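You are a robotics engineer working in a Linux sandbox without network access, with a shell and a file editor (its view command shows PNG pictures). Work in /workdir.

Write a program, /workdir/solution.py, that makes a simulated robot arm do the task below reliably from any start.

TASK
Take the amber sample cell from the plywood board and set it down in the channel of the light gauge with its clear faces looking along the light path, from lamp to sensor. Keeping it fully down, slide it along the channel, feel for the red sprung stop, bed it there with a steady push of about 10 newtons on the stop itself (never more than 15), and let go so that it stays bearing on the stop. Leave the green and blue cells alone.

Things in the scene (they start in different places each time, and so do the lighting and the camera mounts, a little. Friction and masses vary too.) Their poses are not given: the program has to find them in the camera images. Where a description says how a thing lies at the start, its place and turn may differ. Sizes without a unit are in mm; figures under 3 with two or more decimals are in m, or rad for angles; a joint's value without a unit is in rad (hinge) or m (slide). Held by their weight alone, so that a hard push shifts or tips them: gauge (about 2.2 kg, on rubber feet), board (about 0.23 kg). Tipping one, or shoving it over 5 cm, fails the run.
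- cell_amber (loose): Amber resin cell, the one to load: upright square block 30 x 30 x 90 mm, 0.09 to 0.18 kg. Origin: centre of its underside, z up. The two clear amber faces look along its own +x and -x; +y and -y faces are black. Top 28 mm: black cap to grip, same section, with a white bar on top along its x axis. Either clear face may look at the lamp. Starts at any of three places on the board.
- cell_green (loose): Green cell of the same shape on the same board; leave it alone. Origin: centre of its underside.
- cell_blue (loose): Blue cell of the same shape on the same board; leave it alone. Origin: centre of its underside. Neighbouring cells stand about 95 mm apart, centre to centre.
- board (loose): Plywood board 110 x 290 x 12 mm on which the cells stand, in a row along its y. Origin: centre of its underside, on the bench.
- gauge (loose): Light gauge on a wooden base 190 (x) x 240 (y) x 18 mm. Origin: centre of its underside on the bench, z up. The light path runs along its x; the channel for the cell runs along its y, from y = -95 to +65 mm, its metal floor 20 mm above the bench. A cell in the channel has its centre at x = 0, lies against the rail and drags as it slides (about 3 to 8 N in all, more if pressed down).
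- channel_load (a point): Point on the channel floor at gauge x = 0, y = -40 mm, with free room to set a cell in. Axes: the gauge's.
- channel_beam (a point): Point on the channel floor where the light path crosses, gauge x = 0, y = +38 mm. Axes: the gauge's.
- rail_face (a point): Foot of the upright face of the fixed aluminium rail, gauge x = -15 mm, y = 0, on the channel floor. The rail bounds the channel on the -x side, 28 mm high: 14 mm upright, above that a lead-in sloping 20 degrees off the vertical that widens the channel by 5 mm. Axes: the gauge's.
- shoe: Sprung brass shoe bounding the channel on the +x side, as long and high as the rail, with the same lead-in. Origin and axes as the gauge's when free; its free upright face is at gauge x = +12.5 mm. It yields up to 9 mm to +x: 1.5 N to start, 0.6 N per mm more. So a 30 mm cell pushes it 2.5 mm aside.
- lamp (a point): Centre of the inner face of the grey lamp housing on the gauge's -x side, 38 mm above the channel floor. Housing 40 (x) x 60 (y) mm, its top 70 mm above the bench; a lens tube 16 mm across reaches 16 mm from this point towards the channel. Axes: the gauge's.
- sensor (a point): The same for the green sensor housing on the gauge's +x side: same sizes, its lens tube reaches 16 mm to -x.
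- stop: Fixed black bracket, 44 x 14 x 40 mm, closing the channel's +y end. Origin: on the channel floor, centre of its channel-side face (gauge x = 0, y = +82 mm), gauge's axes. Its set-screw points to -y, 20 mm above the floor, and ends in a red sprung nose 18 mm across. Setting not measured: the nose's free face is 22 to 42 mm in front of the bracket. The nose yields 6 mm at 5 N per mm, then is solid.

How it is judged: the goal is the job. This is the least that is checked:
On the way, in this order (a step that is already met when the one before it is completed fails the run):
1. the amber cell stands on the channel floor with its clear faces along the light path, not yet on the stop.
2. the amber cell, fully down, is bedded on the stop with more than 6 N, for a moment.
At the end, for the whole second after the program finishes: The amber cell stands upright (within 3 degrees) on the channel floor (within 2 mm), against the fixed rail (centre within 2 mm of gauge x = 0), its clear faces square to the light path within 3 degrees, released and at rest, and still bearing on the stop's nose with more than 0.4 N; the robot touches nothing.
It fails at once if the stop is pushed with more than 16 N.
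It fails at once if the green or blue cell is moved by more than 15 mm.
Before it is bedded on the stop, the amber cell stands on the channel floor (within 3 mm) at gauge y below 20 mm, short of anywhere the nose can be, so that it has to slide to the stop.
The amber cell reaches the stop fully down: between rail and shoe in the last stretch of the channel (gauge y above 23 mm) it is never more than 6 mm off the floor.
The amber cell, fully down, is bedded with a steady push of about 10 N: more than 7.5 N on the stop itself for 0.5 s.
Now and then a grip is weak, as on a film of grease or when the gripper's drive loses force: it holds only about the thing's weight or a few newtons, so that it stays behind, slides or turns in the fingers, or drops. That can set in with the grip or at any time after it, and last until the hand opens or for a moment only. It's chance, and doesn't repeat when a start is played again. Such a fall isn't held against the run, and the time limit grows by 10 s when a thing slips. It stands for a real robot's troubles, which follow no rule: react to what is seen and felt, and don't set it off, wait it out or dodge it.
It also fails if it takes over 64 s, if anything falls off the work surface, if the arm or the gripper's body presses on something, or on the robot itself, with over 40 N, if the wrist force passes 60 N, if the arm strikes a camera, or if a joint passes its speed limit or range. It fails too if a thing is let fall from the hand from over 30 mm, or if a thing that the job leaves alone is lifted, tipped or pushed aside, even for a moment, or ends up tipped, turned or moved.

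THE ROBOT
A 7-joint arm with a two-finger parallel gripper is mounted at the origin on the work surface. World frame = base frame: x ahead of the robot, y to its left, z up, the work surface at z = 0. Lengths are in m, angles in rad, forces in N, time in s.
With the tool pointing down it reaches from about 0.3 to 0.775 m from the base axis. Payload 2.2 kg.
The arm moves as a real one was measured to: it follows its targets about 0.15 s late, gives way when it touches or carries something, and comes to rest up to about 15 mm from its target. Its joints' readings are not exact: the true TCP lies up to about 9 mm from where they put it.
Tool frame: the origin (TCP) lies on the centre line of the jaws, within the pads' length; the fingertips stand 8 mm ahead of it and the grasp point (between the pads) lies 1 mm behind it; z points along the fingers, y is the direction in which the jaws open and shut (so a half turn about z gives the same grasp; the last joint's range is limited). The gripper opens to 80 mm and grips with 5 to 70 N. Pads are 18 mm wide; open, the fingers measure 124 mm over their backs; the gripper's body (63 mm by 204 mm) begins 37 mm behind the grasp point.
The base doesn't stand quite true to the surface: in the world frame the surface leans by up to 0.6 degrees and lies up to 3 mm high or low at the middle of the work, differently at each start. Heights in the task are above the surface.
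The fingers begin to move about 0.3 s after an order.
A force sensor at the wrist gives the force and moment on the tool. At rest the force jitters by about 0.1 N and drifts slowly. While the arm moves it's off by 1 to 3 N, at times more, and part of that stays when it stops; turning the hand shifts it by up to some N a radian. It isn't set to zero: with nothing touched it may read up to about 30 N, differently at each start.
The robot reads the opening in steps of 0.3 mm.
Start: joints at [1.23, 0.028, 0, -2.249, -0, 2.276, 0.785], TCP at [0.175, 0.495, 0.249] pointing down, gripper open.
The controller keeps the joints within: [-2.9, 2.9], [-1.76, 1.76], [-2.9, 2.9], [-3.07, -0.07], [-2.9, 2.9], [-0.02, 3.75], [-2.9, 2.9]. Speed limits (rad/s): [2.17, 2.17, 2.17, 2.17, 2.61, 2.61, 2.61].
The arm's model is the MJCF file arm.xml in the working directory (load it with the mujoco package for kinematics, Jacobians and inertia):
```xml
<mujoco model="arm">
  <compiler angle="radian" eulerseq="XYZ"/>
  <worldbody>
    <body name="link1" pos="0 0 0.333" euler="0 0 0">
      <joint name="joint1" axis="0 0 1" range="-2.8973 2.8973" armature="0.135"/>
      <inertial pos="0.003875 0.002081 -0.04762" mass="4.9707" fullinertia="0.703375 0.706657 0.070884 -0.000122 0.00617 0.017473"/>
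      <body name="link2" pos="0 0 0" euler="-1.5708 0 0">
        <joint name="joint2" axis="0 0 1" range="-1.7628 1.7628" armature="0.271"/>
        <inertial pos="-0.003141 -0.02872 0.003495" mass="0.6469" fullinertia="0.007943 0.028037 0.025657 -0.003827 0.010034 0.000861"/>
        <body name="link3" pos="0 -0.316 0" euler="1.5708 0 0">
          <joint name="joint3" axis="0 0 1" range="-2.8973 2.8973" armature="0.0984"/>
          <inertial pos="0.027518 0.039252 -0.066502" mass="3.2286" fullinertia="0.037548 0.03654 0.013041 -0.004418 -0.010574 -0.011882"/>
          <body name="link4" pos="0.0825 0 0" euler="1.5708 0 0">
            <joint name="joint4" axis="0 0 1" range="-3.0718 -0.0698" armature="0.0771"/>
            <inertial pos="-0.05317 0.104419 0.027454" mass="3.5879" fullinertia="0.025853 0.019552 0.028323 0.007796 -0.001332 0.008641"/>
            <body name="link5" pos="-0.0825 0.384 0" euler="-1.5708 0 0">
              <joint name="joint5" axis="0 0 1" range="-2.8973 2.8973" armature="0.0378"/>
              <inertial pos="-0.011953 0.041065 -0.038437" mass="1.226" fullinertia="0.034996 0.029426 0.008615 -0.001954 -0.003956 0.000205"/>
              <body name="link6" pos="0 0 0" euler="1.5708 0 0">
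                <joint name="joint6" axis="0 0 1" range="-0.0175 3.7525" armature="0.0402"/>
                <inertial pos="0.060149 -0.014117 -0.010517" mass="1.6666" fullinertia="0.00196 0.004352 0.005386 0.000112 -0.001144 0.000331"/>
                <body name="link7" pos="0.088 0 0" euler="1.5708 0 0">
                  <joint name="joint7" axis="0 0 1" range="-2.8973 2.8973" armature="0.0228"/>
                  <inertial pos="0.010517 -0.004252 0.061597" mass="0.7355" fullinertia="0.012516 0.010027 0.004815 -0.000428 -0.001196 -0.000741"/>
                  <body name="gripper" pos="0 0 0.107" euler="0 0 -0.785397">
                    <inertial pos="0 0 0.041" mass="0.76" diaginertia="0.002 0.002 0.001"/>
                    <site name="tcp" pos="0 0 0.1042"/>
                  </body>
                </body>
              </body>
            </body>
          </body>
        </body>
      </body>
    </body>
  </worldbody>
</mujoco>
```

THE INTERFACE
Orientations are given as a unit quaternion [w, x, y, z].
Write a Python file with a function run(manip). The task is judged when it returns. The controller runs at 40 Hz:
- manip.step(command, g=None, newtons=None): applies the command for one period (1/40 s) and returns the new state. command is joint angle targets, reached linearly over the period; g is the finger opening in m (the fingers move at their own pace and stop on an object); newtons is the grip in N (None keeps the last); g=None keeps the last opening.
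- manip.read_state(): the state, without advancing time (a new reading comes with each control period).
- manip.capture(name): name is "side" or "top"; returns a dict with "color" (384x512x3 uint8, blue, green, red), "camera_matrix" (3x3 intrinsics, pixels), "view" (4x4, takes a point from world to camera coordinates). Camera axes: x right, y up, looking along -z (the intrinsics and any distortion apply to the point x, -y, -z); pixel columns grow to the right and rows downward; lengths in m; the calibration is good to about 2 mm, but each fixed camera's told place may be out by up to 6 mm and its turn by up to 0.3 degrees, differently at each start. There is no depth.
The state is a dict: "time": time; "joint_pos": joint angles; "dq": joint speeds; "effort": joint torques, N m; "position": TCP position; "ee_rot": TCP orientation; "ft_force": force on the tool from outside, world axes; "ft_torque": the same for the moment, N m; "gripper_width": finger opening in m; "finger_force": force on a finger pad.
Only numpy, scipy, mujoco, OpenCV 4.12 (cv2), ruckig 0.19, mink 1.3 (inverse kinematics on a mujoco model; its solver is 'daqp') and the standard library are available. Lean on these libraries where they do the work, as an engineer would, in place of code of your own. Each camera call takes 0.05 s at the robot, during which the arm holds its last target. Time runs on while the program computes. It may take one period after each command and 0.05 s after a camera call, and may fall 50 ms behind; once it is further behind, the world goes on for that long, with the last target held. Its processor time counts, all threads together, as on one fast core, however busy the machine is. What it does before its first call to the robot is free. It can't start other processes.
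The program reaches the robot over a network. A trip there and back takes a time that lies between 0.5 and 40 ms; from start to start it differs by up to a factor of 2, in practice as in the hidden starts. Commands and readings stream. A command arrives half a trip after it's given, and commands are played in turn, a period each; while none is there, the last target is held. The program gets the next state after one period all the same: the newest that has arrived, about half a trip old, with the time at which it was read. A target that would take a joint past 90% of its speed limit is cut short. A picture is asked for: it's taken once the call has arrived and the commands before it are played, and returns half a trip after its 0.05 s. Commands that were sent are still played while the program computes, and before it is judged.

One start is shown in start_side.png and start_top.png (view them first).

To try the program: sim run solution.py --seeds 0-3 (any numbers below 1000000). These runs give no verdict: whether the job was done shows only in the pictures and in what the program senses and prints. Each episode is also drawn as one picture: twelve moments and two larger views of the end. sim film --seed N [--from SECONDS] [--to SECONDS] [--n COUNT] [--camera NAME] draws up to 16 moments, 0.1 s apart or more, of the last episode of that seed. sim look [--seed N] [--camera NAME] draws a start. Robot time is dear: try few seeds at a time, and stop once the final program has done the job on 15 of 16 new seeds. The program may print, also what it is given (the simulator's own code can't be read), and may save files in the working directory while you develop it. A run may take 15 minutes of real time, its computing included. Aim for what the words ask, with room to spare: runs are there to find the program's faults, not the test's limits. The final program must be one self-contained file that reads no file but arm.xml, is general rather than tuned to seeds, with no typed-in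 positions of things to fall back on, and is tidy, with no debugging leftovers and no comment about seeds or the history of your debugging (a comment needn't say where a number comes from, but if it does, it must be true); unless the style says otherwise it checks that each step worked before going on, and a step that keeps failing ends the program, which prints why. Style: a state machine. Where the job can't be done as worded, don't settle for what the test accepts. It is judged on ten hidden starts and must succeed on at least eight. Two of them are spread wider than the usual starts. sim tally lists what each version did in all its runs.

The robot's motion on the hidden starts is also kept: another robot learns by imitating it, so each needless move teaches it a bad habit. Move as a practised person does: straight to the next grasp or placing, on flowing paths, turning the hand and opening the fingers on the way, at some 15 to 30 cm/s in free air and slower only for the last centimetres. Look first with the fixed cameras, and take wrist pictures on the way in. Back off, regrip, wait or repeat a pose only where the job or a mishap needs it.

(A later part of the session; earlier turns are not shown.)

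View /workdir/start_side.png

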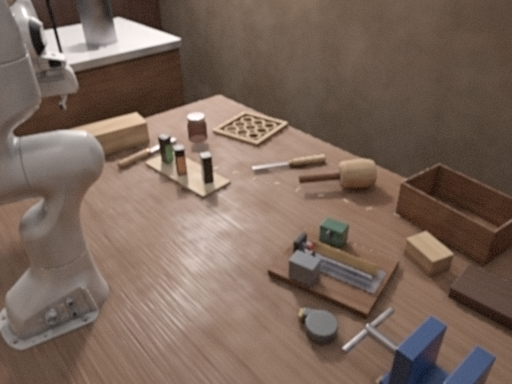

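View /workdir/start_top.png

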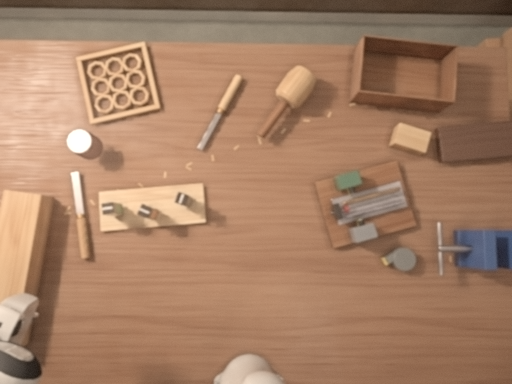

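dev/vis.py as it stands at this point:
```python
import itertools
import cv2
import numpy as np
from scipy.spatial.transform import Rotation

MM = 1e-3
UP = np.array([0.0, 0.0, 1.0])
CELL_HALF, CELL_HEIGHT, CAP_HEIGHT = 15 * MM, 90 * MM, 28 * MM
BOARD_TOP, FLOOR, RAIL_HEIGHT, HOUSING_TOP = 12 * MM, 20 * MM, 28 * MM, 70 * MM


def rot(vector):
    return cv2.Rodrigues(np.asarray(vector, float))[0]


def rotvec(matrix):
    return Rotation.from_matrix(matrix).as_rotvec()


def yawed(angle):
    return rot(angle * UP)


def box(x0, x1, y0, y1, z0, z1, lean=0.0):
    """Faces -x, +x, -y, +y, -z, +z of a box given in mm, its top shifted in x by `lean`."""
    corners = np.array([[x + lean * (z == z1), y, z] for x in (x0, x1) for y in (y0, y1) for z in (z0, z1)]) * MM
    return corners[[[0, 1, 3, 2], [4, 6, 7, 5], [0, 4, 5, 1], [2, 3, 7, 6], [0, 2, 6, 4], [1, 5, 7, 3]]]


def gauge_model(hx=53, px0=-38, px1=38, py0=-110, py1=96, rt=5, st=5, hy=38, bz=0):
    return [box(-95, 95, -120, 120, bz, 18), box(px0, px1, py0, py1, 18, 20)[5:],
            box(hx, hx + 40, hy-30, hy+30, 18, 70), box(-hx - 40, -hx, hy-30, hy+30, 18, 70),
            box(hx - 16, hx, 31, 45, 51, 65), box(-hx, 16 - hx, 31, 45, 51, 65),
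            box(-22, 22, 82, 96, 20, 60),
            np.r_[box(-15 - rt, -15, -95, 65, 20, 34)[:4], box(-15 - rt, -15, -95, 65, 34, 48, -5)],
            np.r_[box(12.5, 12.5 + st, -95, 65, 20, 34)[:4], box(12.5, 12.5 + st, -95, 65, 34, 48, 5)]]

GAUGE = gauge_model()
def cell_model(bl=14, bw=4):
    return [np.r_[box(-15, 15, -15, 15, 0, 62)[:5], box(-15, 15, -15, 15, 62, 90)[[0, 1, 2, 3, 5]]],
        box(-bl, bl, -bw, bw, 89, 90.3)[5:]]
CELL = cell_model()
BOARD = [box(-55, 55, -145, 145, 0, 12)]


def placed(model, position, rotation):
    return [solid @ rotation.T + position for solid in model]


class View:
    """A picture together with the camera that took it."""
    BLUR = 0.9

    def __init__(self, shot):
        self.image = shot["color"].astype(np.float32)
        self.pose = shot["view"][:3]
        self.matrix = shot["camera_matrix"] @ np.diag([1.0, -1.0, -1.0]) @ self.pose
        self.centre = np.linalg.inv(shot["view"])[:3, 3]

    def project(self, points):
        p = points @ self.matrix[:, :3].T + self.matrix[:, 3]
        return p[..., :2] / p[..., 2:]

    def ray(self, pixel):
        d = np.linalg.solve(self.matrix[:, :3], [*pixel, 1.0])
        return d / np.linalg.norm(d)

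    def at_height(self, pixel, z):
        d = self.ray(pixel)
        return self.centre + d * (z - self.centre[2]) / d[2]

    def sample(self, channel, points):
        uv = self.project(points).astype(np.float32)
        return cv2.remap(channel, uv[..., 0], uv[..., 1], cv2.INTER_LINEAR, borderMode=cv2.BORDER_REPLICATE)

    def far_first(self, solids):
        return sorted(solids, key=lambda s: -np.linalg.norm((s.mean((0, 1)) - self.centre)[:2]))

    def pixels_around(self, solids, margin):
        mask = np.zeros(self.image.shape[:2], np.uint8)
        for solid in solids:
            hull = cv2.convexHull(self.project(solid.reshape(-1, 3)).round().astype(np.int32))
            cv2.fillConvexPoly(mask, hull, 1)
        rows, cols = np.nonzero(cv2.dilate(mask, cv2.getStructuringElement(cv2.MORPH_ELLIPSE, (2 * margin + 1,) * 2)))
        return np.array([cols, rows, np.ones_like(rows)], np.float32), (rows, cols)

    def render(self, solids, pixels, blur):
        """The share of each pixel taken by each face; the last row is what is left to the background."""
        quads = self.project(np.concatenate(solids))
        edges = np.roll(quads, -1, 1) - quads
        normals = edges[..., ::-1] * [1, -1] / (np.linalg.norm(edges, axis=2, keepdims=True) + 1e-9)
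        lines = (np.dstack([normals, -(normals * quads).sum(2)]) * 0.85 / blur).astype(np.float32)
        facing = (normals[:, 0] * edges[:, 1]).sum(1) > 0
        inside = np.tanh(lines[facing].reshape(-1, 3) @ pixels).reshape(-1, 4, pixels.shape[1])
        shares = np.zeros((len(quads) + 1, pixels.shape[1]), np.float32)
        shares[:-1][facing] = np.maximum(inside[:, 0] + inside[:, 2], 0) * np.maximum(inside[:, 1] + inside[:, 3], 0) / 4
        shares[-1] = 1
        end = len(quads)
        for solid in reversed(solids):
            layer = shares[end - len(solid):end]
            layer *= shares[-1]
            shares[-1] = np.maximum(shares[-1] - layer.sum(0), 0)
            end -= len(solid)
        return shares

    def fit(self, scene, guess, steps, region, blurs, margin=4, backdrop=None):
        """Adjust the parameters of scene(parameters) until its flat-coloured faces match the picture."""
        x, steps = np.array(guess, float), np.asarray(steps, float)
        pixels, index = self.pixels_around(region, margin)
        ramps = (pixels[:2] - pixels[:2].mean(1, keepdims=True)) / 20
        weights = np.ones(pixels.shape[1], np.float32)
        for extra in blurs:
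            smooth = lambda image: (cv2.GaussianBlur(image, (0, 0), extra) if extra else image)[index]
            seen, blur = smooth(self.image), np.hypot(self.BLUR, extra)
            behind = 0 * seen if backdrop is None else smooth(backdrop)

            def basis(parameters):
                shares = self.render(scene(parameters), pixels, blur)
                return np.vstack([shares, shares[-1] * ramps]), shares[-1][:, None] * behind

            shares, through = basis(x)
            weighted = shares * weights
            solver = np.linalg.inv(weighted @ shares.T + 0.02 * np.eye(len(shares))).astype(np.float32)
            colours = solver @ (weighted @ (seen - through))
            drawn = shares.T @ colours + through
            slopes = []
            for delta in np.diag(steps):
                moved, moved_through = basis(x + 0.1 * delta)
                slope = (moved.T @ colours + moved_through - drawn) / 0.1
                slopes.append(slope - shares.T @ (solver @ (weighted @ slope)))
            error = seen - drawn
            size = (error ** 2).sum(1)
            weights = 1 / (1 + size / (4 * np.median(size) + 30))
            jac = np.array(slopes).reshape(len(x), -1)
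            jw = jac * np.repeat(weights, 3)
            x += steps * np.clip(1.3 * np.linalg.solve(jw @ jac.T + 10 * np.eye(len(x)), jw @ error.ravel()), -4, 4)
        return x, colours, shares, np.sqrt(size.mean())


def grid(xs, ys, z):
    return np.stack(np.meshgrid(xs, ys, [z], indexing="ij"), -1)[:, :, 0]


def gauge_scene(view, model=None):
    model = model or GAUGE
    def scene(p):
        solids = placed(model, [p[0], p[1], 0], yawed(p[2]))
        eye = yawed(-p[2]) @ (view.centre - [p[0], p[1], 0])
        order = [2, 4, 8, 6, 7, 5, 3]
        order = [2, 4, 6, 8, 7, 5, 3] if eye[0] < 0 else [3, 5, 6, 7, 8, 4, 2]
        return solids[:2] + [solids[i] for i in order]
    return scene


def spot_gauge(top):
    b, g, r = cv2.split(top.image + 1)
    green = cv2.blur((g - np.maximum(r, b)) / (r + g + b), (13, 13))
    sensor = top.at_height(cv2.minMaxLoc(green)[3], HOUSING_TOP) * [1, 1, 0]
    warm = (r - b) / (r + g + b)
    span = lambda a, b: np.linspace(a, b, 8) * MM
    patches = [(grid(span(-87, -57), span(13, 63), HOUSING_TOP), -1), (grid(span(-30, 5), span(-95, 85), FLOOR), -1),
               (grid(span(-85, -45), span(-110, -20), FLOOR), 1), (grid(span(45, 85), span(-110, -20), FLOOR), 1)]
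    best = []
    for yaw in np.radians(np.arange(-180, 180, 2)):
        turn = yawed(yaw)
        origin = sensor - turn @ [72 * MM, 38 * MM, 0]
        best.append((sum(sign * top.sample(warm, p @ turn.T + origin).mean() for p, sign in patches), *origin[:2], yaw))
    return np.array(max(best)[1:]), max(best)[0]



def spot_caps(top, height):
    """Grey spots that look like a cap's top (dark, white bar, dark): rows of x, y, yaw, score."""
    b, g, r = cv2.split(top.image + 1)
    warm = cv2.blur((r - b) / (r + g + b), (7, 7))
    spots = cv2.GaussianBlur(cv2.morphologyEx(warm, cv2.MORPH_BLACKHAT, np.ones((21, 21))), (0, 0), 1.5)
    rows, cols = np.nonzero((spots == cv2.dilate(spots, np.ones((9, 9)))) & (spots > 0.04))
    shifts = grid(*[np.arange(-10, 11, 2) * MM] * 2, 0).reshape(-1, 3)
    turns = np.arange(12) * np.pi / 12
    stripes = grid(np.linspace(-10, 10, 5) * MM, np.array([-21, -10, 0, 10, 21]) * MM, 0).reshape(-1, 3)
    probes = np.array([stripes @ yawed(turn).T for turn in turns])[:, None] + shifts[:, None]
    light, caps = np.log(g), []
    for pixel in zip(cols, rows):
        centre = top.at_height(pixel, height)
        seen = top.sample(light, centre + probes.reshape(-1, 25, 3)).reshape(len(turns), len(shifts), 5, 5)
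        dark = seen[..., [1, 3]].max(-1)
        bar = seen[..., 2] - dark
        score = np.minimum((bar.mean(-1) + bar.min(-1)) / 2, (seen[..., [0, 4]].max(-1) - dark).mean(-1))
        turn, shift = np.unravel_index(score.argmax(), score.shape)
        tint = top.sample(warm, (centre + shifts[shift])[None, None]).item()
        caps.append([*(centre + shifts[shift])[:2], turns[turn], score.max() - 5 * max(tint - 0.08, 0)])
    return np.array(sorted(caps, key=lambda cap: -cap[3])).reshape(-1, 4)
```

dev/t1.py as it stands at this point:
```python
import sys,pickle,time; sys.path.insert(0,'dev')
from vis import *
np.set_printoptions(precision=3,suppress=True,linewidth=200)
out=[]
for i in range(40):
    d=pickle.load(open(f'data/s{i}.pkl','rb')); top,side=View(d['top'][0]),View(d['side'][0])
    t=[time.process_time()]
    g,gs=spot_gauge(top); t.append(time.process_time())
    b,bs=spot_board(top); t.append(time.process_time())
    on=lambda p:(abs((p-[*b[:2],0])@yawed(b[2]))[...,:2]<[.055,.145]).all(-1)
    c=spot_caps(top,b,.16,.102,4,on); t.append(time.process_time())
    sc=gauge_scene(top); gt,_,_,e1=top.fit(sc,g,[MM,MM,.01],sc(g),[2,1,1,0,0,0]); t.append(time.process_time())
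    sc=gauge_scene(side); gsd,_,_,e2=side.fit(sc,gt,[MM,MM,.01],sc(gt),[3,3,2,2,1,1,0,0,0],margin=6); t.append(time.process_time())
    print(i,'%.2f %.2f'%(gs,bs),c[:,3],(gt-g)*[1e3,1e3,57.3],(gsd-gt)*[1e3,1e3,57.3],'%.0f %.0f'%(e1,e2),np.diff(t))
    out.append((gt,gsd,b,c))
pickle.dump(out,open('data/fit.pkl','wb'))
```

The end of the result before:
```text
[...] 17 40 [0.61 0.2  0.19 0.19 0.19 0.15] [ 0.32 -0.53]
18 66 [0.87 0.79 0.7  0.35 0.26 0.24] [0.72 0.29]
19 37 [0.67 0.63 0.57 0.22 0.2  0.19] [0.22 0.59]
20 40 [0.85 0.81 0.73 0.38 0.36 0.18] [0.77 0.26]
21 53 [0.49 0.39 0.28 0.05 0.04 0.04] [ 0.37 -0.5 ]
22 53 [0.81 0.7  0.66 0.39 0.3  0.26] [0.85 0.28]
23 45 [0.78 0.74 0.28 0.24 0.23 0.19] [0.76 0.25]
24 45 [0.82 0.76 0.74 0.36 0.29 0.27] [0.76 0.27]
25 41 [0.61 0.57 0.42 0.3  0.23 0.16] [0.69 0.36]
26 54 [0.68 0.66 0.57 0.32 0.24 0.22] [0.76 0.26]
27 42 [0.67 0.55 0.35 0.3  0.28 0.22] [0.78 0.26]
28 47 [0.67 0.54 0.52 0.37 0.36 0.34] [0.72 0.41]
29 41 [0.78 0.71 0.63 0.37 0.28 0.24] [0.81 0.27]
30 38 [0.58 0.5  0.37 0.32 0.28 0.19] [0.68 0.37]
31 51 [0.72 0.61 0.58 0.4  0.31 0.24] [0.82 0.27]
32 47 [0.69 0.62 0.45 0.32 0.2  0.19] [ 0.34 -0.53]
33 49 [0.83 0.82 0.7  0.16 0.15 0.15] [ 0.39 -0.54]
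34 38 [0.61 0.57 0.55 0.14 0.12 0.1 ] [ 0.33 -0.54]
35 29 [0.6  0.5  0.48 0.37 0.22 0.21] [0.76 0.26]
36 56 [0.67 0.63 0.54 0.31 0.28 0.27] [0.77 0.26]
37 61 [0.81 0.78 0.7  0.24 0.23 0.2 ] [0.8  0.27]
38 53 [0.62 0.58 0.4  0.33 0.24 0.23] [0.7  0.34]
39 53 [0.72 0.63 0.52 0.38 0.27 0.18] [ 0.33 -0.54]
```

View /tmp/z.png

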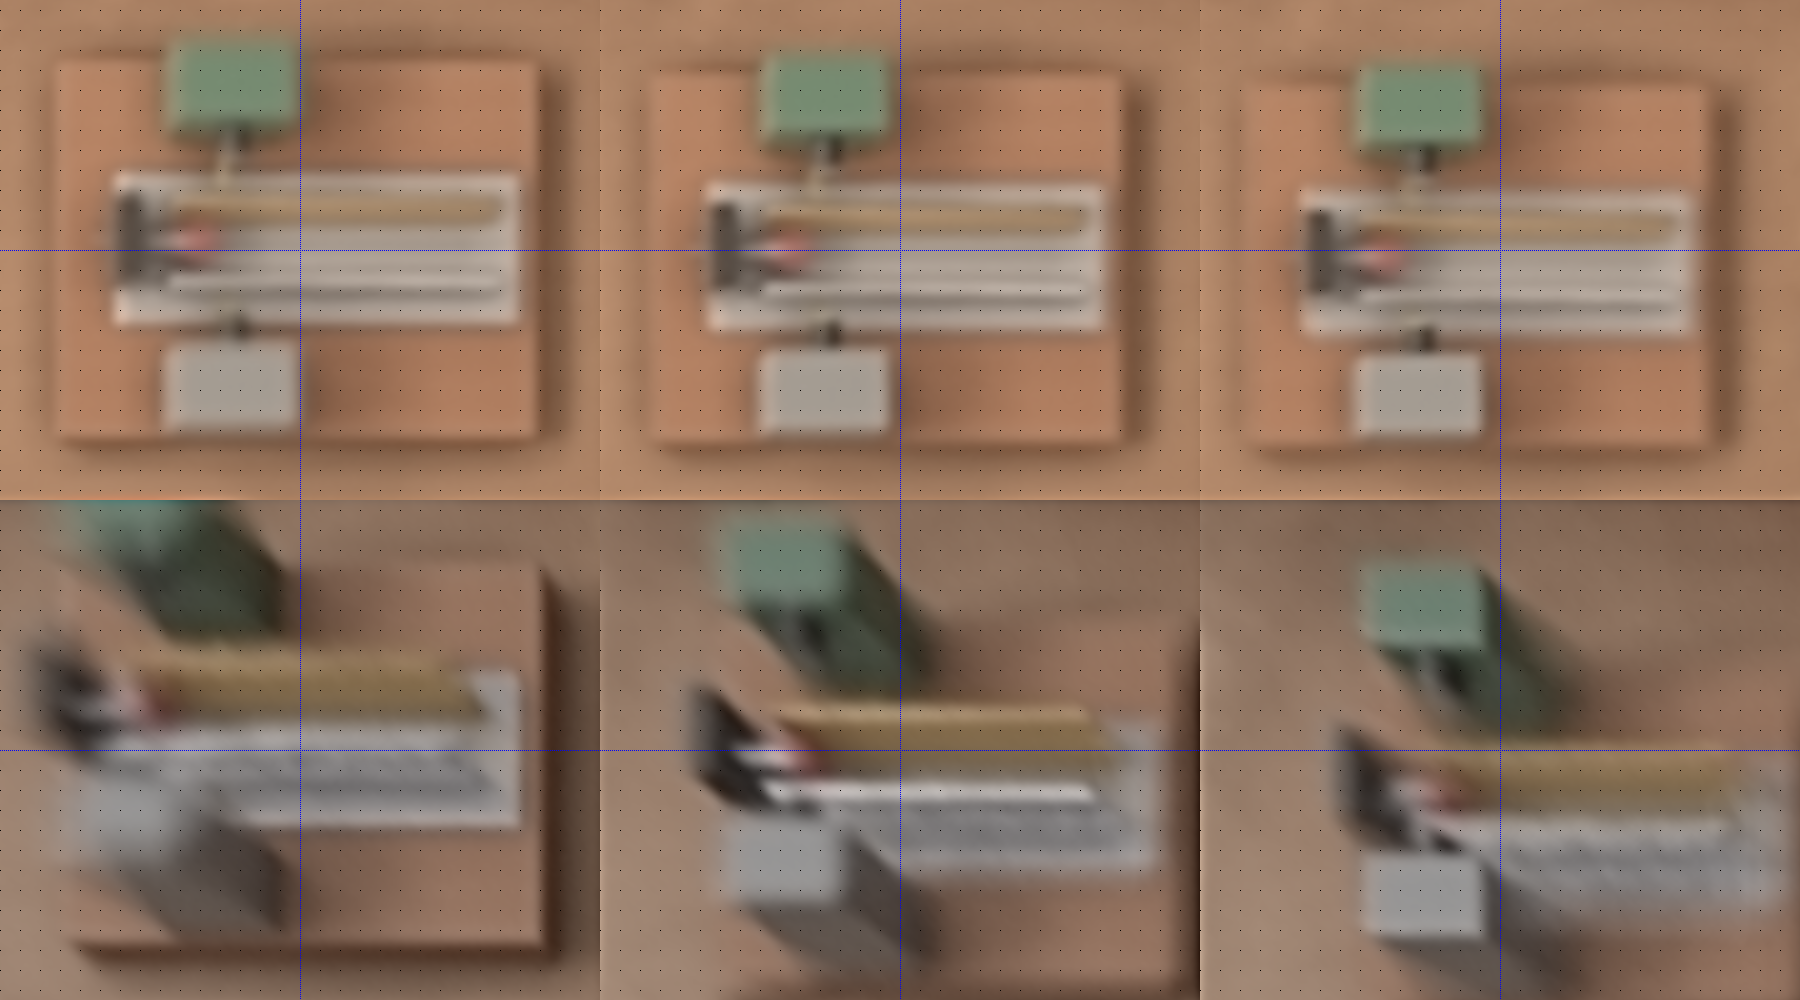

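```bash
cd /workdir; python3 - <<'E'
s=open('dev/vis.py').read()
s=s.replace("hx=53,","hx=52.5,").replace("py1=96","py1=94")
s=s[:s.index('def spot_caps')]+'''
def spot_caps(top, height, count=8):
    """The places in reach that look most like a cap's top (black, white bar, black): rows of x, y, yaw, score."""
    pitch = 2.5 * MM
    points = grid(np.arange(0.2, 0.82, pitch), np.arange(-0.6, 0.6, pitch), height)
    b, g, r = cv2.split(top.sample(top.image, points) + 1)
    light, turns, scores = np.log(g), np.arange(12) * np.pi / 12, []
    for turn in turns:
        along, across, _ = (grid(*[np.arange(-7, 8) * pitch / MM] * 2, 0) @ yawed(turn)).transpose(2, 0, 1)
        stripes = [(abs(along) < 11) * np.maximum(3 - abs(across - at), 0) for at in (0, -10, 10)]
        bar, left, right = (cv2.filter2D(light, -1, stripe / stripe.sum()) for stripe in stripes)
        scores.append(bar - np.maximum(left, right))
    warm = cv2.blur((r - b) / (r + g + b), (9, 9))
    greyer = cv2.morphologyEx(warm, cv2.MORPH_BLACKHAT, np.ones((25, 25)))
    score = np.minimum(np.max(scores, 0), 5 * greyer) - 4 * np.maximum(warm - 0.08, 0)
    caps = []
    for _ in range(count):
        row, col = np.unravel_index(score.argmax(), score.shape)
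        caps.append([*points[row, col, :2], turns[np.argmax([s[row, col] for s in scores])], score[row, col]])
        cv2.circle(score, (int(col), int(row)), 11, -1, cv2.FILLED)
    return np.array(caps)
'''
open('dev/vis.py','w').write(s)
E
cat > dev/t4.py <<'E'
import sys,pickle,time; sys.path.insert(0,'dev')
from vis import *
np.set_printoptions(precision=2,suppress=True,linewidth=200)
F=pickle.load(open('data/fit.pkl','rb'))
tiles=[];out=[]
for i in range(40):
    d=pickle.load(open(f'data/s{i}.pkl','rb')); top,side=View(d['top'][0]),View(d['side'][0])
    t=time.process_time();c=spot_caps(top,.102);t1=time.process_time()
    sco=c[:5,3]
    c=c[:3,:3]; c=c[np.argsort(-np.linalg.norm(c[:,:2]-side.centre[:2],axis=1))]
    one=lambda p:placed(CELL,[p[0],p[1],.012],yawed(p[2]))
    c2=np.array([top.fit(one,p,[MM,MM,.03],one(p),[1,0,0,0,0,0],margin=2)[0] for p in c])
    al=lambda s:sum([one(p+[*s,0]) for p in c2],[])
    s0=(F[i][1]-F[i][0])[:2]
    s,col,sh,e=side.fit(al,s0,[2*MM,2*MM],al(s0),[3,2,2,1,1],margin=5)
    s,col,sh,e=side.fit(al,s,[2*MM,2*MM],al(s),[1,0,0,0],margin=2)
    print(i,sco,np.linalg.norm(np.diff(c2[:,:2],axis=0),axis=1)*1e3,(c2-c)[:,2]*57,(s-s0)*1e3,'%.2f %.2f'%(t1-t,time.process_time()-t1))
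    out.append((c2,s))
    rows=[]
    for v,ss in((top,[0,0]),(side,s)):
        r=[]
        for p in c2:
            p=p+[*ss,0];u=v.project(np.array([*p[:2],.057]));h=22 if v is top else 40;k=6
            M=np.array([[k,0,66-k*u[0]],[0,k,k*h/2-k*u[1]]]);im=cv2.warpAffine(v.image,M,(132,h*k),flags=cv2.INTER_CUBIC)
            im=np.clip(im*150/np.median(im),0,255).astype(np.uint8)
            for q in v.project(one(p)[0].reshape(-1,3)): cv2.circle(im,tuple((M@[*q,1]).round().astype(int)),1,(255,0,255),-1)
            r.append(im)
        rows.append(np.hstack(r))
    im=cv2.copyMakeBorder(np.vstack(rows),2,2,2,2,0);cv2.putText(im,str(i),(5,20),0,.7,(255,0,0),2);tiles.append(im)
pickle.dump(out,open('data/cells.pkl','wb'))
for k in(0,1):cv2.imwrite(f'/tmp/z{k}.png',np.vstack([np.hstack(tiles[k*20+r*5:k*20+r*5+5]) for r in range(4)]))
E
export OMP_NUM_THREADS=1 OPENBLAS_NUM_THREADS=1; python3 dev/t4.py
```

View /tmp/z0.png

View /tmp/z1.png

```text
0 [0.5  0.45 0.44 0.35 0.34] [42.35 32.54] [-1.86 -1.74 -0.49] [15.88  6.03] 0.18 0.05
1 [0.4  0.38 0.34 0.32 0.31] [30.47 24.71] [-3.87 -4.74 -2.32] [-13.46  -2.96] 0.17 0.04
2 [0.41 0.38 0.37 0.33 0.31] [ 25.94 917.41] [-9.86 -9.08 -0.89] [-11.46  -4.32] 0.18 0.04
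3 [0.42 0.32 0.32 0.32 0.32] [134.45 858.88] [-10.02   0.83  -8.4 ] [-0.13 -4.83] 0.17 0.04
4 [0.33 0.31 0.3  0.28 0.27] [921.38  35.61] [-21.11  -3.03  -9.99] [ 4.81 -0.07] 0.17 0.05
5 [0.46 0.44 0.39 0.39 0.36] [278.52 322.93] [ 0.52 -9.02 -4.69] [-5.56  1.92] 0.17 0.04
6 [0.34 0.28 0.24 0.23 0.23] [ 61.6  924.56] [-9.18 -3.27 -6.05] [3.42 7.38] 0.17 0.04
7 [0.52 0.45 0.36 0.35 0.34] [129.19 848.7 ] [ 0.27  0.8  -1.32] [-6.57 -9.97] 0.17 0.05
8 [0.55 0.45 0.42 0.39 0.39] [40.07 63.96] [-3.84 -6.13 -0.41] [-0.45 -0.98] 0.16 0.04
9 [0.39 0.34 0.3  0.3  0.28] [27.72 29.22] [-0.22  2.04 -8.11] [26.47 43.91] 0.16 0.04
10 [0.39 0.38 0.38 0.37 0.37] [ 41.27 942.37] [ -7.96 -11.28  -0.45] [-10.73  14.69] 0.16 0.04
11 [0.34 0.32 0.31 0.29 0.29] [300.62 763.99] [ -2.41   2.3  -11.63] [ 4.7  -1.47] 0.17 0.04
12 [0.43 0.43 0.41 0.33 0.3 ] [357.05  54.48] [ 1.13 -2.26 -1.85] [-6.19 -0.01] 0.16 0.04
13 [0.5  0.42 0.41 0.37 0.36] [ 40.93 682.54] [-6.16 -5.67 -3.86] [-13.41 -10.67] 0.17 0.04
14 [0.4  0.37 0.35 0.35 0.35] [446.43  54.84] [ 1.49  3.29 -7.62] [12.16 33.04] 0.17 0.04
15 [0.39 0.39 0.37 0.37 0.32] [ 66.28 734.92] [-1.07 -3.5  -0.22] [2.13 9.77] 0.16 0.04
16 [0.46 0.4  0.4  0.39 0.35] [ 33.08 748.1 ] [ 0.5   1.35 -0.46] [ 3.93 -4.29] 0.18 0.04
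17 [0.35 0.35 0.3  0.28 0.28] [320.52  76.34] [-1.06 -1.84 -0.92] [  2.09 -13.54] 0.17 0.05
18 [0.42 0.38 0.38 0.36 0.33] [27.5  26.48] [-12.54 -11.86  -6.75] [-7.54 -0.19] 0.16 0.04
19 [0.59 0.5  0.35 0.34 0.32] [31.63 30.98] [ 0.83 -1.93  2.2 ] [11.87  8.42] 0.18 0.04
20 [0.43 0.36 0.34 0.33 0.33] [43.22 60.26] [ 1.76 -5.44  2.34] [ 1.81 -0.39] 0.17 0.05
21 [0.43 0.42 0.29 0.28 0.27] [945.01  52.69] [ 2.74 -4.12  4.46] [2.95 3.02] 0.16 0.04
22 [0.47 0.44 0.41 0.37 0.34] [23.56 57.16] [4.65 0.01 2.25] [  1.85 -10.28] 0.17 0.04
23 [0.46 0.38 0.35 0.33 0.31] [904.67  82.4 ] [-9.26  1.06 -2.29] [ -4.06 -12.04] 0.17 0.05
24 [0.45 0.39 0.33 0.3  0.29] [951.42  52.57] [ 0.38 -4.22 -0.73] [5.63 1.17] 0.18 0.05
25 [0.43 0.39 0.35 0.3  0.27] [41.22 30.34] [-7.19  1.73  3.01] [-12.76 -18.82] 0.18 0.04
26 [0.37 0.36 0.34 0.33 0.32] [ 50.5  920.26] [ -9.84   1.96 -10.58] [-1.97  1.3 ] 0.18 0.05
27 [0.47 0.43 0.41 0.39 0.37] [25.29 34.  ] [-0.54 -5.37 -0.63] [6.51 9.98] 0.19 0.05
28 [0.42 0.4  0.39 0.38 0.36] [ 63.06 867.46] [-9.19 -4.6  -0.84] [ 3.79 -2.23] 0.19 0.05
29 [0.44 0.42 0.41 0.41 0.34] [33.44 30.3 ] [-5.45 -1.39 -1.99] [11.11  6.21] 0.20 0.05
30 [0.47 0.44 0.37 0.36 0.33] [24.8  34.42] [ 5.08 -5.86 -5.14] [14.13  9.74] 0.19 0.05
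31 [0.38 0.38 0.34 0.33 0.33] [823.4   71.19] [-4.94  0.63 -1.32] [-0.83 -3.34] 0.20 0.05
32 [0.42 0.41 0.33 0.31 0.29] [859.21  56.09] [ 6.42 -2.82  0.17] [-2.77  1.77] 0.18 0.05
33 [0.36 0.34 0.33 0.31 0.31] [ 82.47 951.27] [-12.45  -1.27   3.28] [-5.56  4.57] 0.16 0.05
34 [0.32 0.3  0.29 0.27 0.25] [591.61  55.71] [ 0.04 -1.22 -5.93] [ -6.05 -19.22] 0.17 0.04
35 [0.51 0.37 0.37 0.34 0.3 ] [940.68  37.6 ] [ 2.37  0.08 -4.13] [-14.96  -6.67] 0.17 0.04
36 [0.52 0.33 0.33 0.31 0.31] [571.41 328.15] [ 0.08  2.11 -1.56] [-13.78  -7.6 ] 0.18 0.04
37 [0.36 0.35 0.34 0.31 0.25] [ 69.44 771.43] [-2.47 -6.58 -0.17] [-1.76 -4.78] 0.17 0.04
38 [0.38 0.36 0.34 0.33 0.32] [32.98 32.83] [-10.56 -13.86  -9.25] [13.84 15.3 ] 0.17 0.04
39 [0.61 0.51 0.41 0.4  0.39] [31.76 51.36] [-2.77  0.46 -5.61] [8.74 5.85] 0.17 0.05
```

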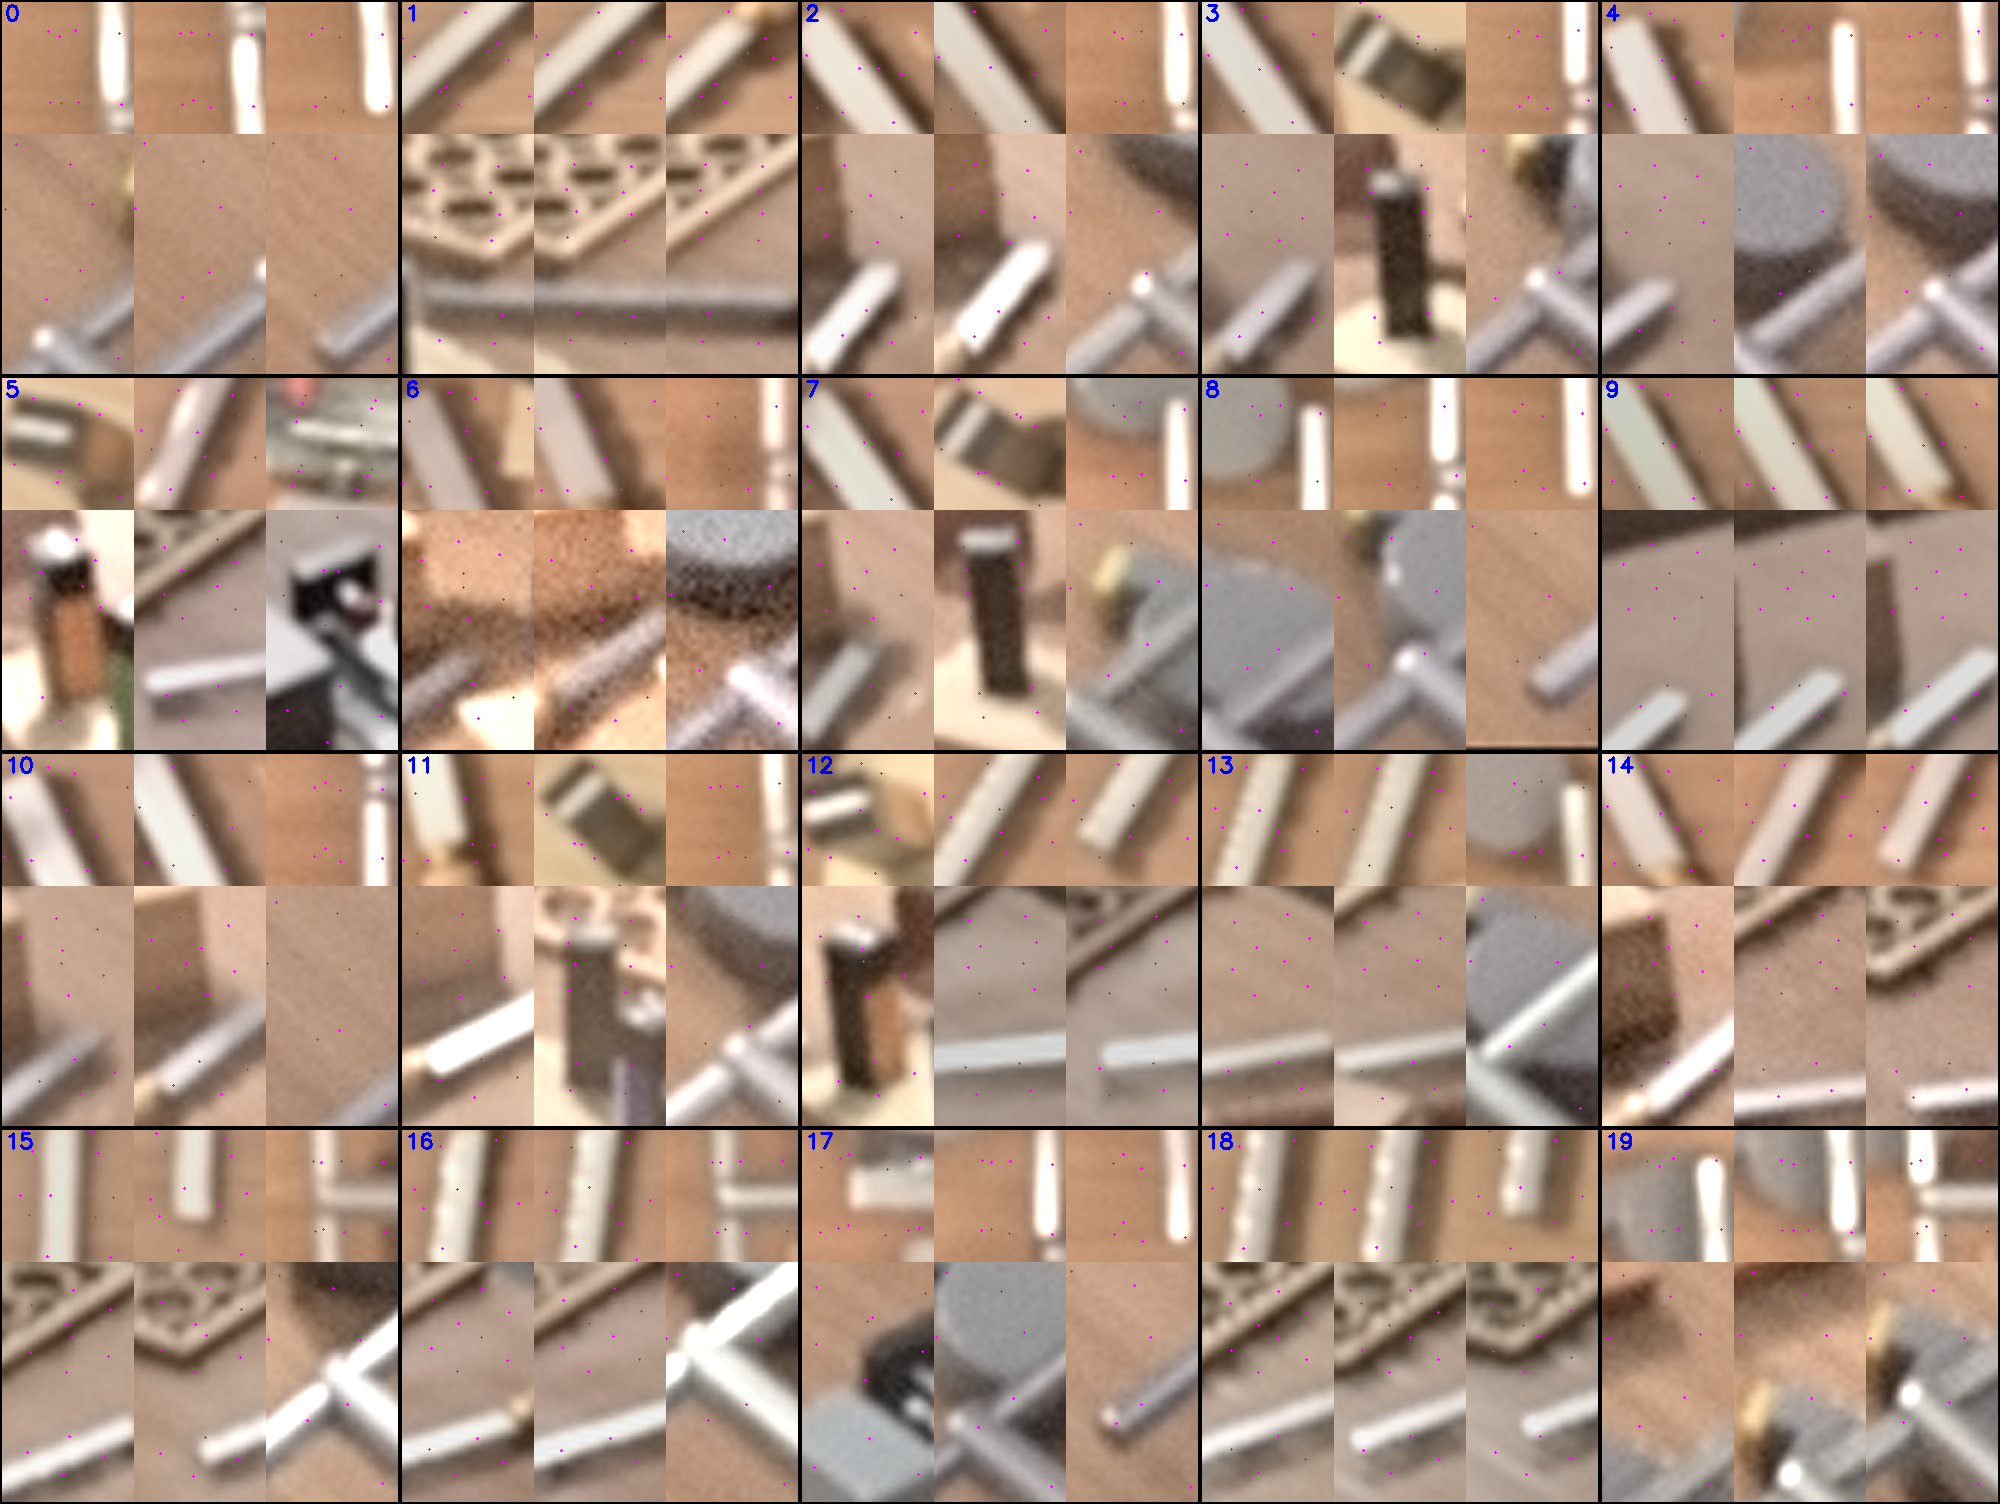

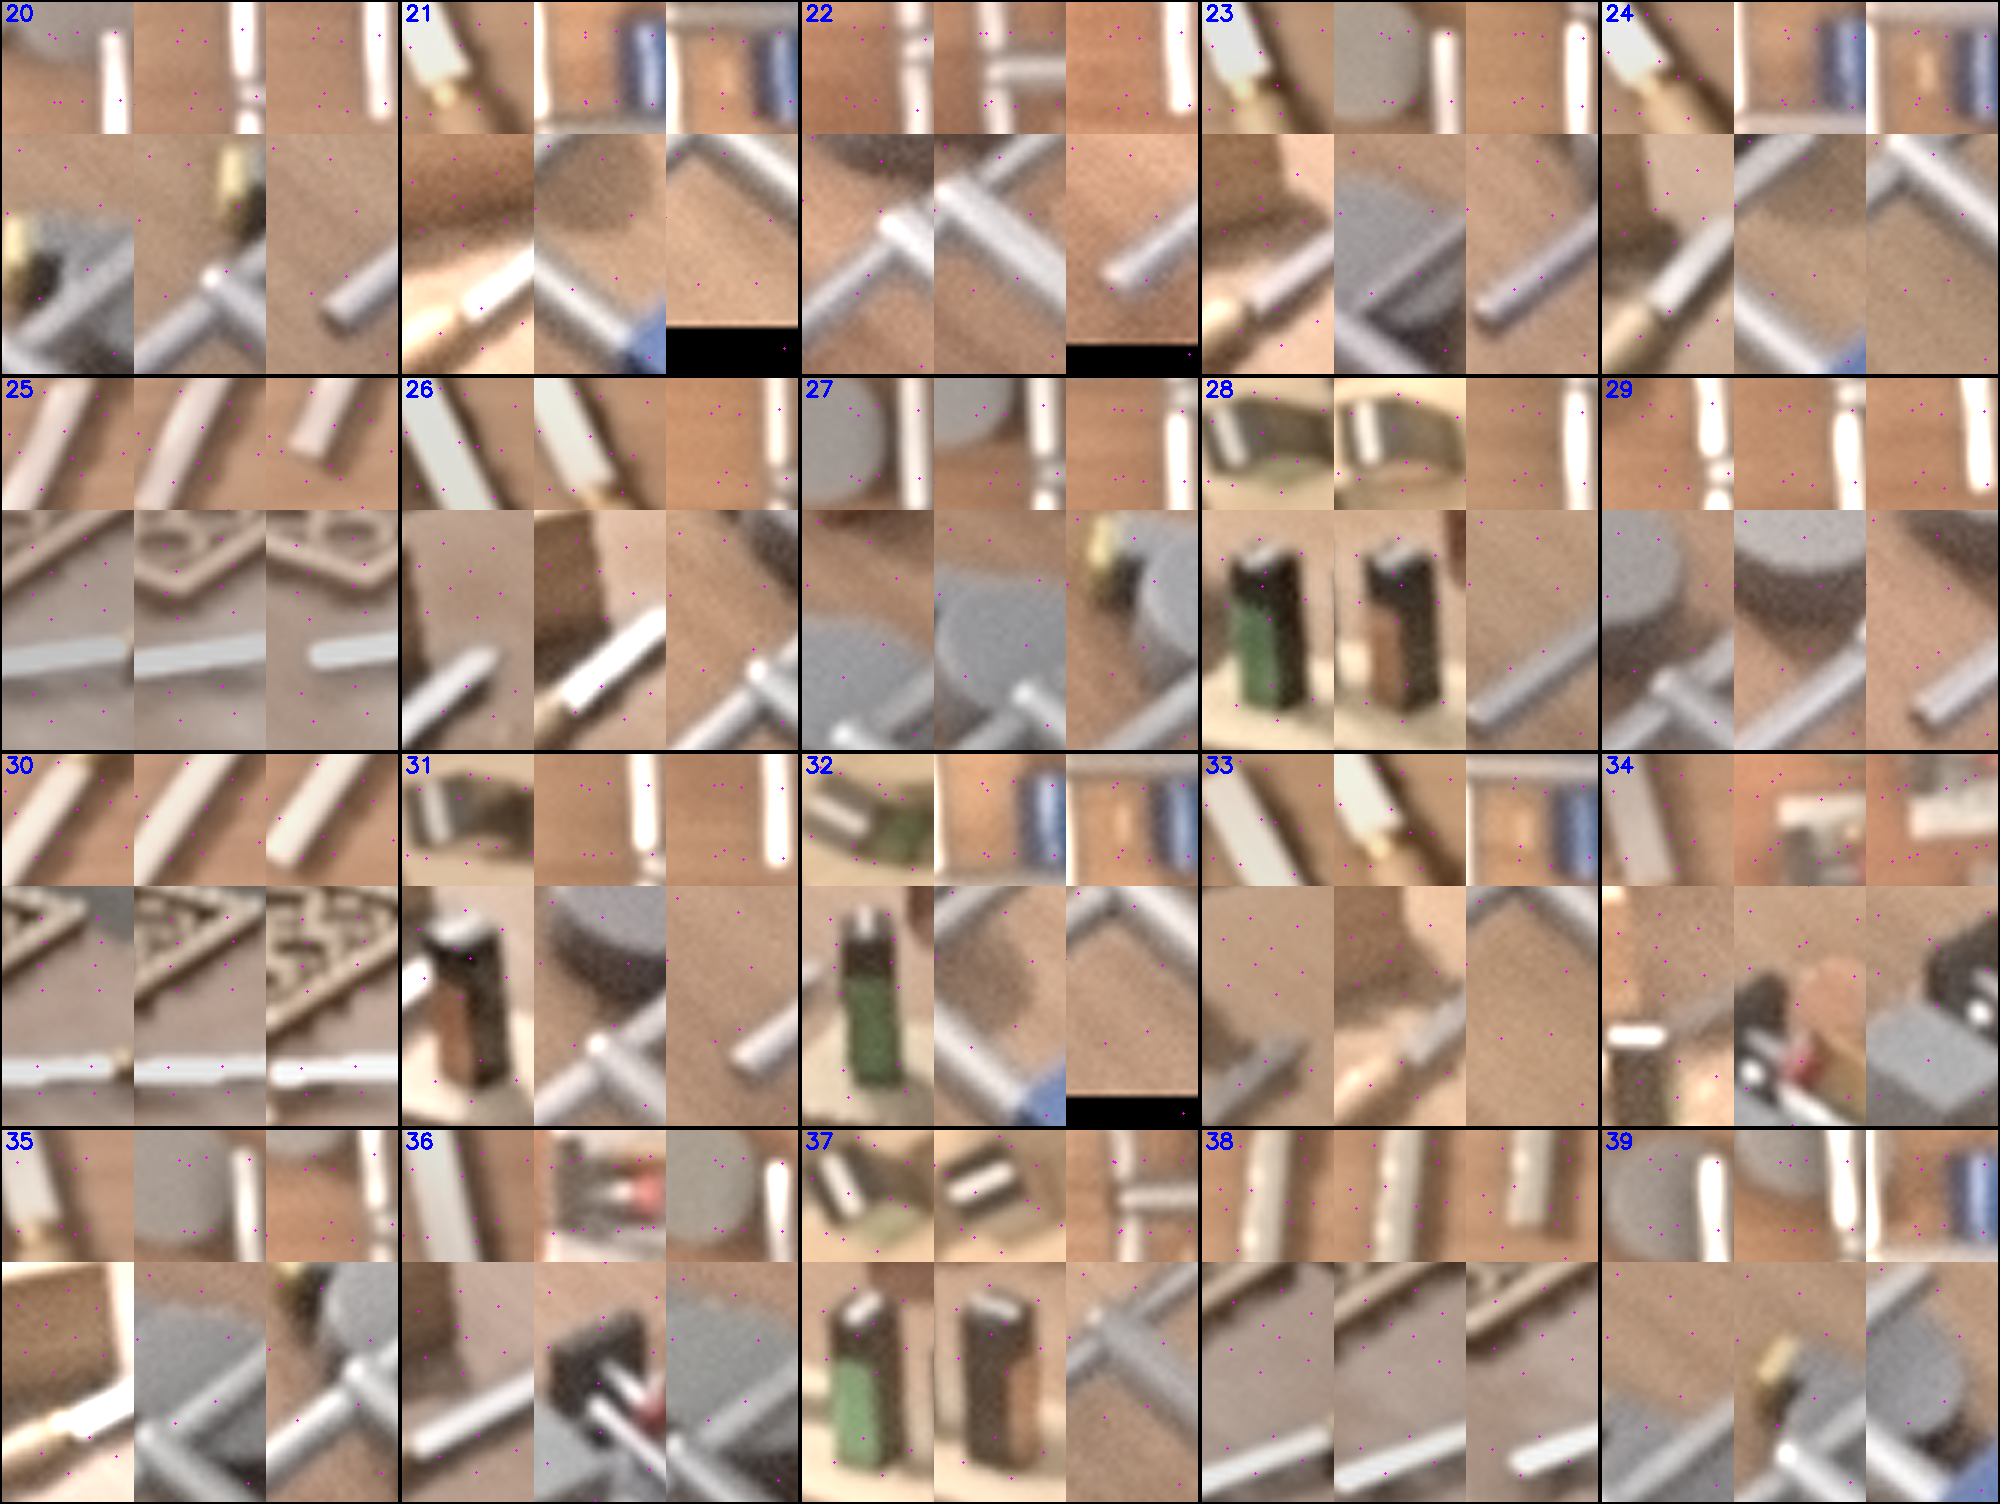

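```bash
cd /workdir; python3 - <<'E'
s=open('dev/vis.py').read()
s=s[:s.index('def spot_caps')]+'''
def spot_caps(top, height, count=8):
    """The places in reach that look most like a cap's top (black, white bar, black): rows of x, y, yaw, score."""
    pitch = 2.5 * MM
    points = grid(np.arange(0.2, 0.82, pitch), np.arange(-0.6, 0.6, pitch), height)
    b, g, r = cv2.split(top.sample(top.image, points) + 1)
    light = np.log(r)
    around = np.log(cv2.medianBlur((r - 1).astype(np.uint8), 31) + np.float32(1))
    turns, scores = np.arange(12) * np.pi / 12, []
    for turn in turns:
        along, across, _ = (grid(*[np.arange(-7, 8) * pitch / MM] * 2, 0) @ yawed(turn)).transpose(2, 0, 1)
        stripes = [(abs(along) < 11) * np.maximum(2.5 - abs(across - at), 0) for at in (0, -10, 10)]
        bar, left, right = (cv2.filter2D(light, -1, stripe / stripe.sum()) for stripe in stripes)
        scores.append(np.minimum(bar, around) - np.maximum(left, right))
    warm = cv2.blur((r - b) / (r + g + b), (5, 5))
    score = np.max(scores, 0) - 5 * np.maximum(abs(warm - 0.04) - 0.06, 0)
    caps = []
    for _ in range(count):
        row, col = np.unravel_index(score.argmax(), score.shape)
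        caps.append([*points[row, col, :2], turns[np.argmax([s[row, col] for s in scores])], score[row, col]])
        cv2.circle(score, (int(col), int(row)), 11, -1, cv2.FILLED)
    return np.array(caps)
'''
open('dev/vis.py','w').write(s)
E
export OMP_NUM_THREADS=1 OPENBLAS_NUM_THREADS=1; python3 dev/t4.py
```

```text
0 [0.62 0.6  0.52 0.35 0.3 ] [ 89.55 100.74] [ 0.78  6.32 -2.96] [1.25 2.76] 0.14 0.03
1 [0.54 0.47 0.45 0.21 0.2 ] [97.57 77.79] [-5.26 -5.77 -2.16] [-2.22 -3.99] 0.14 0.03
2 [0.61 0.5  0.48 0.42 0.35] [126.76  68.52] [ 1.13 -4.64  7.89] [4.02 5.46] 0.15 0.03
3 [0.49 0.46 0.45 0.45 0.28] [103.89  95.77] [ 0.53  5.97 -5.89] [-0.34 -6.66] 0.14 0.03
4 [0.69 0.67 0.58 0.4  0.36] [117.54  73.27] [-1.56 -6.55 -0.56] [0.7  3.31] 0.14 0.03
5 [0.53 0.51 0.5  0.46 0.43] [87.71 96.85] [-0.07  7.75  5.49] [-0.13 10.66] 0.14 0.03
6 [0.52 0.52 0.45 0.17 0.15] [98.07 92.67] [ 4.14  8.7  -2.42] [2.18 6.89] 0.14 0.03
7 [0.55 0.48 0.43 0.35 0.32] [94.32 84.1 ] [ 0.8   3.68 -4.08] [3.83 6.31] 0.14 0.03
8 [0.66 0.59 0.44 0.42 0.41] [190.39 230.54] [-7.54  4.15 12.32] [2.   1.03] 0.14 0.03
9 [0.55 0.52 0.51 0.4  0.27] [95.01 80.86] [ 2.75 -4.68 -1.41] [-5.33 -1.62] 0.13 0.03
10 [0.52 0.4  0.37 0.36 0.32] [94.3  95.05] [0.3  4.2  2.32] [1.8  6.02] 0.14 0.03
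11 [0.56 0.55 0.43 0.41 0.37] [94.95 80.01] [ 2.3   0.6  -2.81] [0.73 0.28] 0.14 0.03
12 [0.68 0.65 0.49 0.38 0.35] [114.75  95.  ] [ 1.06 -4.89  2.47] [-6.68 -1.03] 0.14 0.03
13 [0.52 0.4  0.39 0.26 0.21] [95.98 85.54] [-5.08  2.99 -3.55] [-1.82 -2.83] 0.14 0.03
14 [0.68 0.56 0.53 0.37 0.33] [65.14 95.89] [-5.    5.67  2.25] [-3.21 -2.85] 0.14 0.03
15 [0.44 0.39 0.37 0.35 0.35] [97.32 80.74] [3.96 0.26 7.13] [ 4.04 -1.44] 0.14 0.03
16 [0.7  0.59 0.46 0.4  0.37] [122.96  65.88] [ 5.69  7.67 -2.01] [-4.33  1.3 ] 0.14 0.03
17 [0.55 0.54 0.5  0.31 0.21] [ 95.34 113.03] [4.17 3.31 1.58] [2.53 3.57] 0.14 0.03
18 [0.63 0.58 0.56 0.44 0.44] [ 91.91 103.92] [ 1.99  8.7  -1.61] [-3.63  3.42] 0.14 0.03
19 [0.55 0.51 0.49 0.32 0.26] [121.8   69.65] [1.67 2.07 3.24] [3.1  3.92] 0.14 0.03
20 [0.67 0.66 0.66 0.46 0.42] [ 94.31 114.66] [7.96 2.93 2.03] [-2.4  -6.97] 0.14 0.03
21 [0.54 0.49 0.42 0.3  0.26] [105.75  96.81] [ 9.87 -5.29  2.11] [ 2.62 -2.15] 0.14 0.03
22 [0.7  0.57 0.53 0.3  0.27] [ 94.83 117.96] [ -3.71 -10.16  -1.93] [-0.97  2.12] 0.14 0.03
23 [0.69 0.66 0.53 0.23 0.22] [104.57  93.69] [-1.91 -7.3  -4.67] [-1.99 -1.94] 0.14 0.03
24 [0.68 0.66 0.54 0.32 0.3 ] [83.54 96.52] [ 5.81  3.41 -1.21] [ 0.79 -0.68] 0.15 0.03
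25 [0.54 0.52 0.51 0.31 0.3 ] [88.28 93.4 ] [-3.5   4.48  7.35] [-2.9   3.51] 0.14 0.03
26 [0.5  0.49 0.41 0.34 0.29] [94.28 99.57] [ 3.84 -4.41  6.09] [-5.42 -1.49] 0.14 0.03
27 [0.64 0.58 0.51 0.37 0.29] [87.4  94.24] [-1.78 -0.91 -2.47] [5.28 0.4 ] 0.15 0.03
28 [0.51 0.4  0.4  0.35 0.34] [227.11 127.6 ] [-13.32  -5.05   2.42] [6.05 1.  ] 0.14 0.03
29 [0.73 0.63 0.55 0.33 0.3 ] [93.23 96.42] [-3.02  8.67  1.3 ] [ 0.7 -3.6] 0.14 0.03
30 [0.49 0.44 0.34 0.3  0.3 ] [ 95.36 109.78] [-8.25  4.72  0.73] [-5.42 -5.35] 0.14 0.03
31 [0.64 0.54 0.47 0.38 0.34] [98.63 97.54] [-5.09 -7.59  3.56] [-0.29 -1.13] 0.15 0.03
32 [0.68 0.54 0.38 0.29 0.28] [96.37 96.45] [ 5.78 -6.16  4.23] [2.24 5.72] 0.14 0.03
33 [0.79 0.64 0.53 0.24 0.23] [ 84.57 108.86] [ 1.21 -2.29  2.27] [ 1.92 -0.77] 0.14 0.03
34 [0.52 0.43 0.37 0.14 0.12] [89.38 99.05] [ 5.62 10.49  4.36] [5.13 0.15] 0.14 0.03
35 [0.45 0.4  0.33 0.3  0.27] [365.4   96.67] [0.41 0.79 9.67] [-2.12 -8.21] 0.14 0.03
36 [0.61 0.49 0.45 0.43 0.31] [99.5  92.59] [-4.07 -4.97 -1.97] [1.06 2.05] 0.13 0.03
37 [0.62 0.55 0.48 0.29 0.29] [95.45 69.53] [ 7.57 -2.61 -6.33] [-3.45 -6.37] 0.14 0.03
38 [0.58 0.42 0.37 0.33 0.32] [96.2  87.14] [ 5.97 -0.51  0.09] [-1.08  0.38] 0.14 0.03
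39 [0.61 0.44 0.41 0.39 0.26] [114.12  84.9 ] [ 4.14 -2.75 -0.55] [ 1.75 -0.5 ] 0.14 0.03
```

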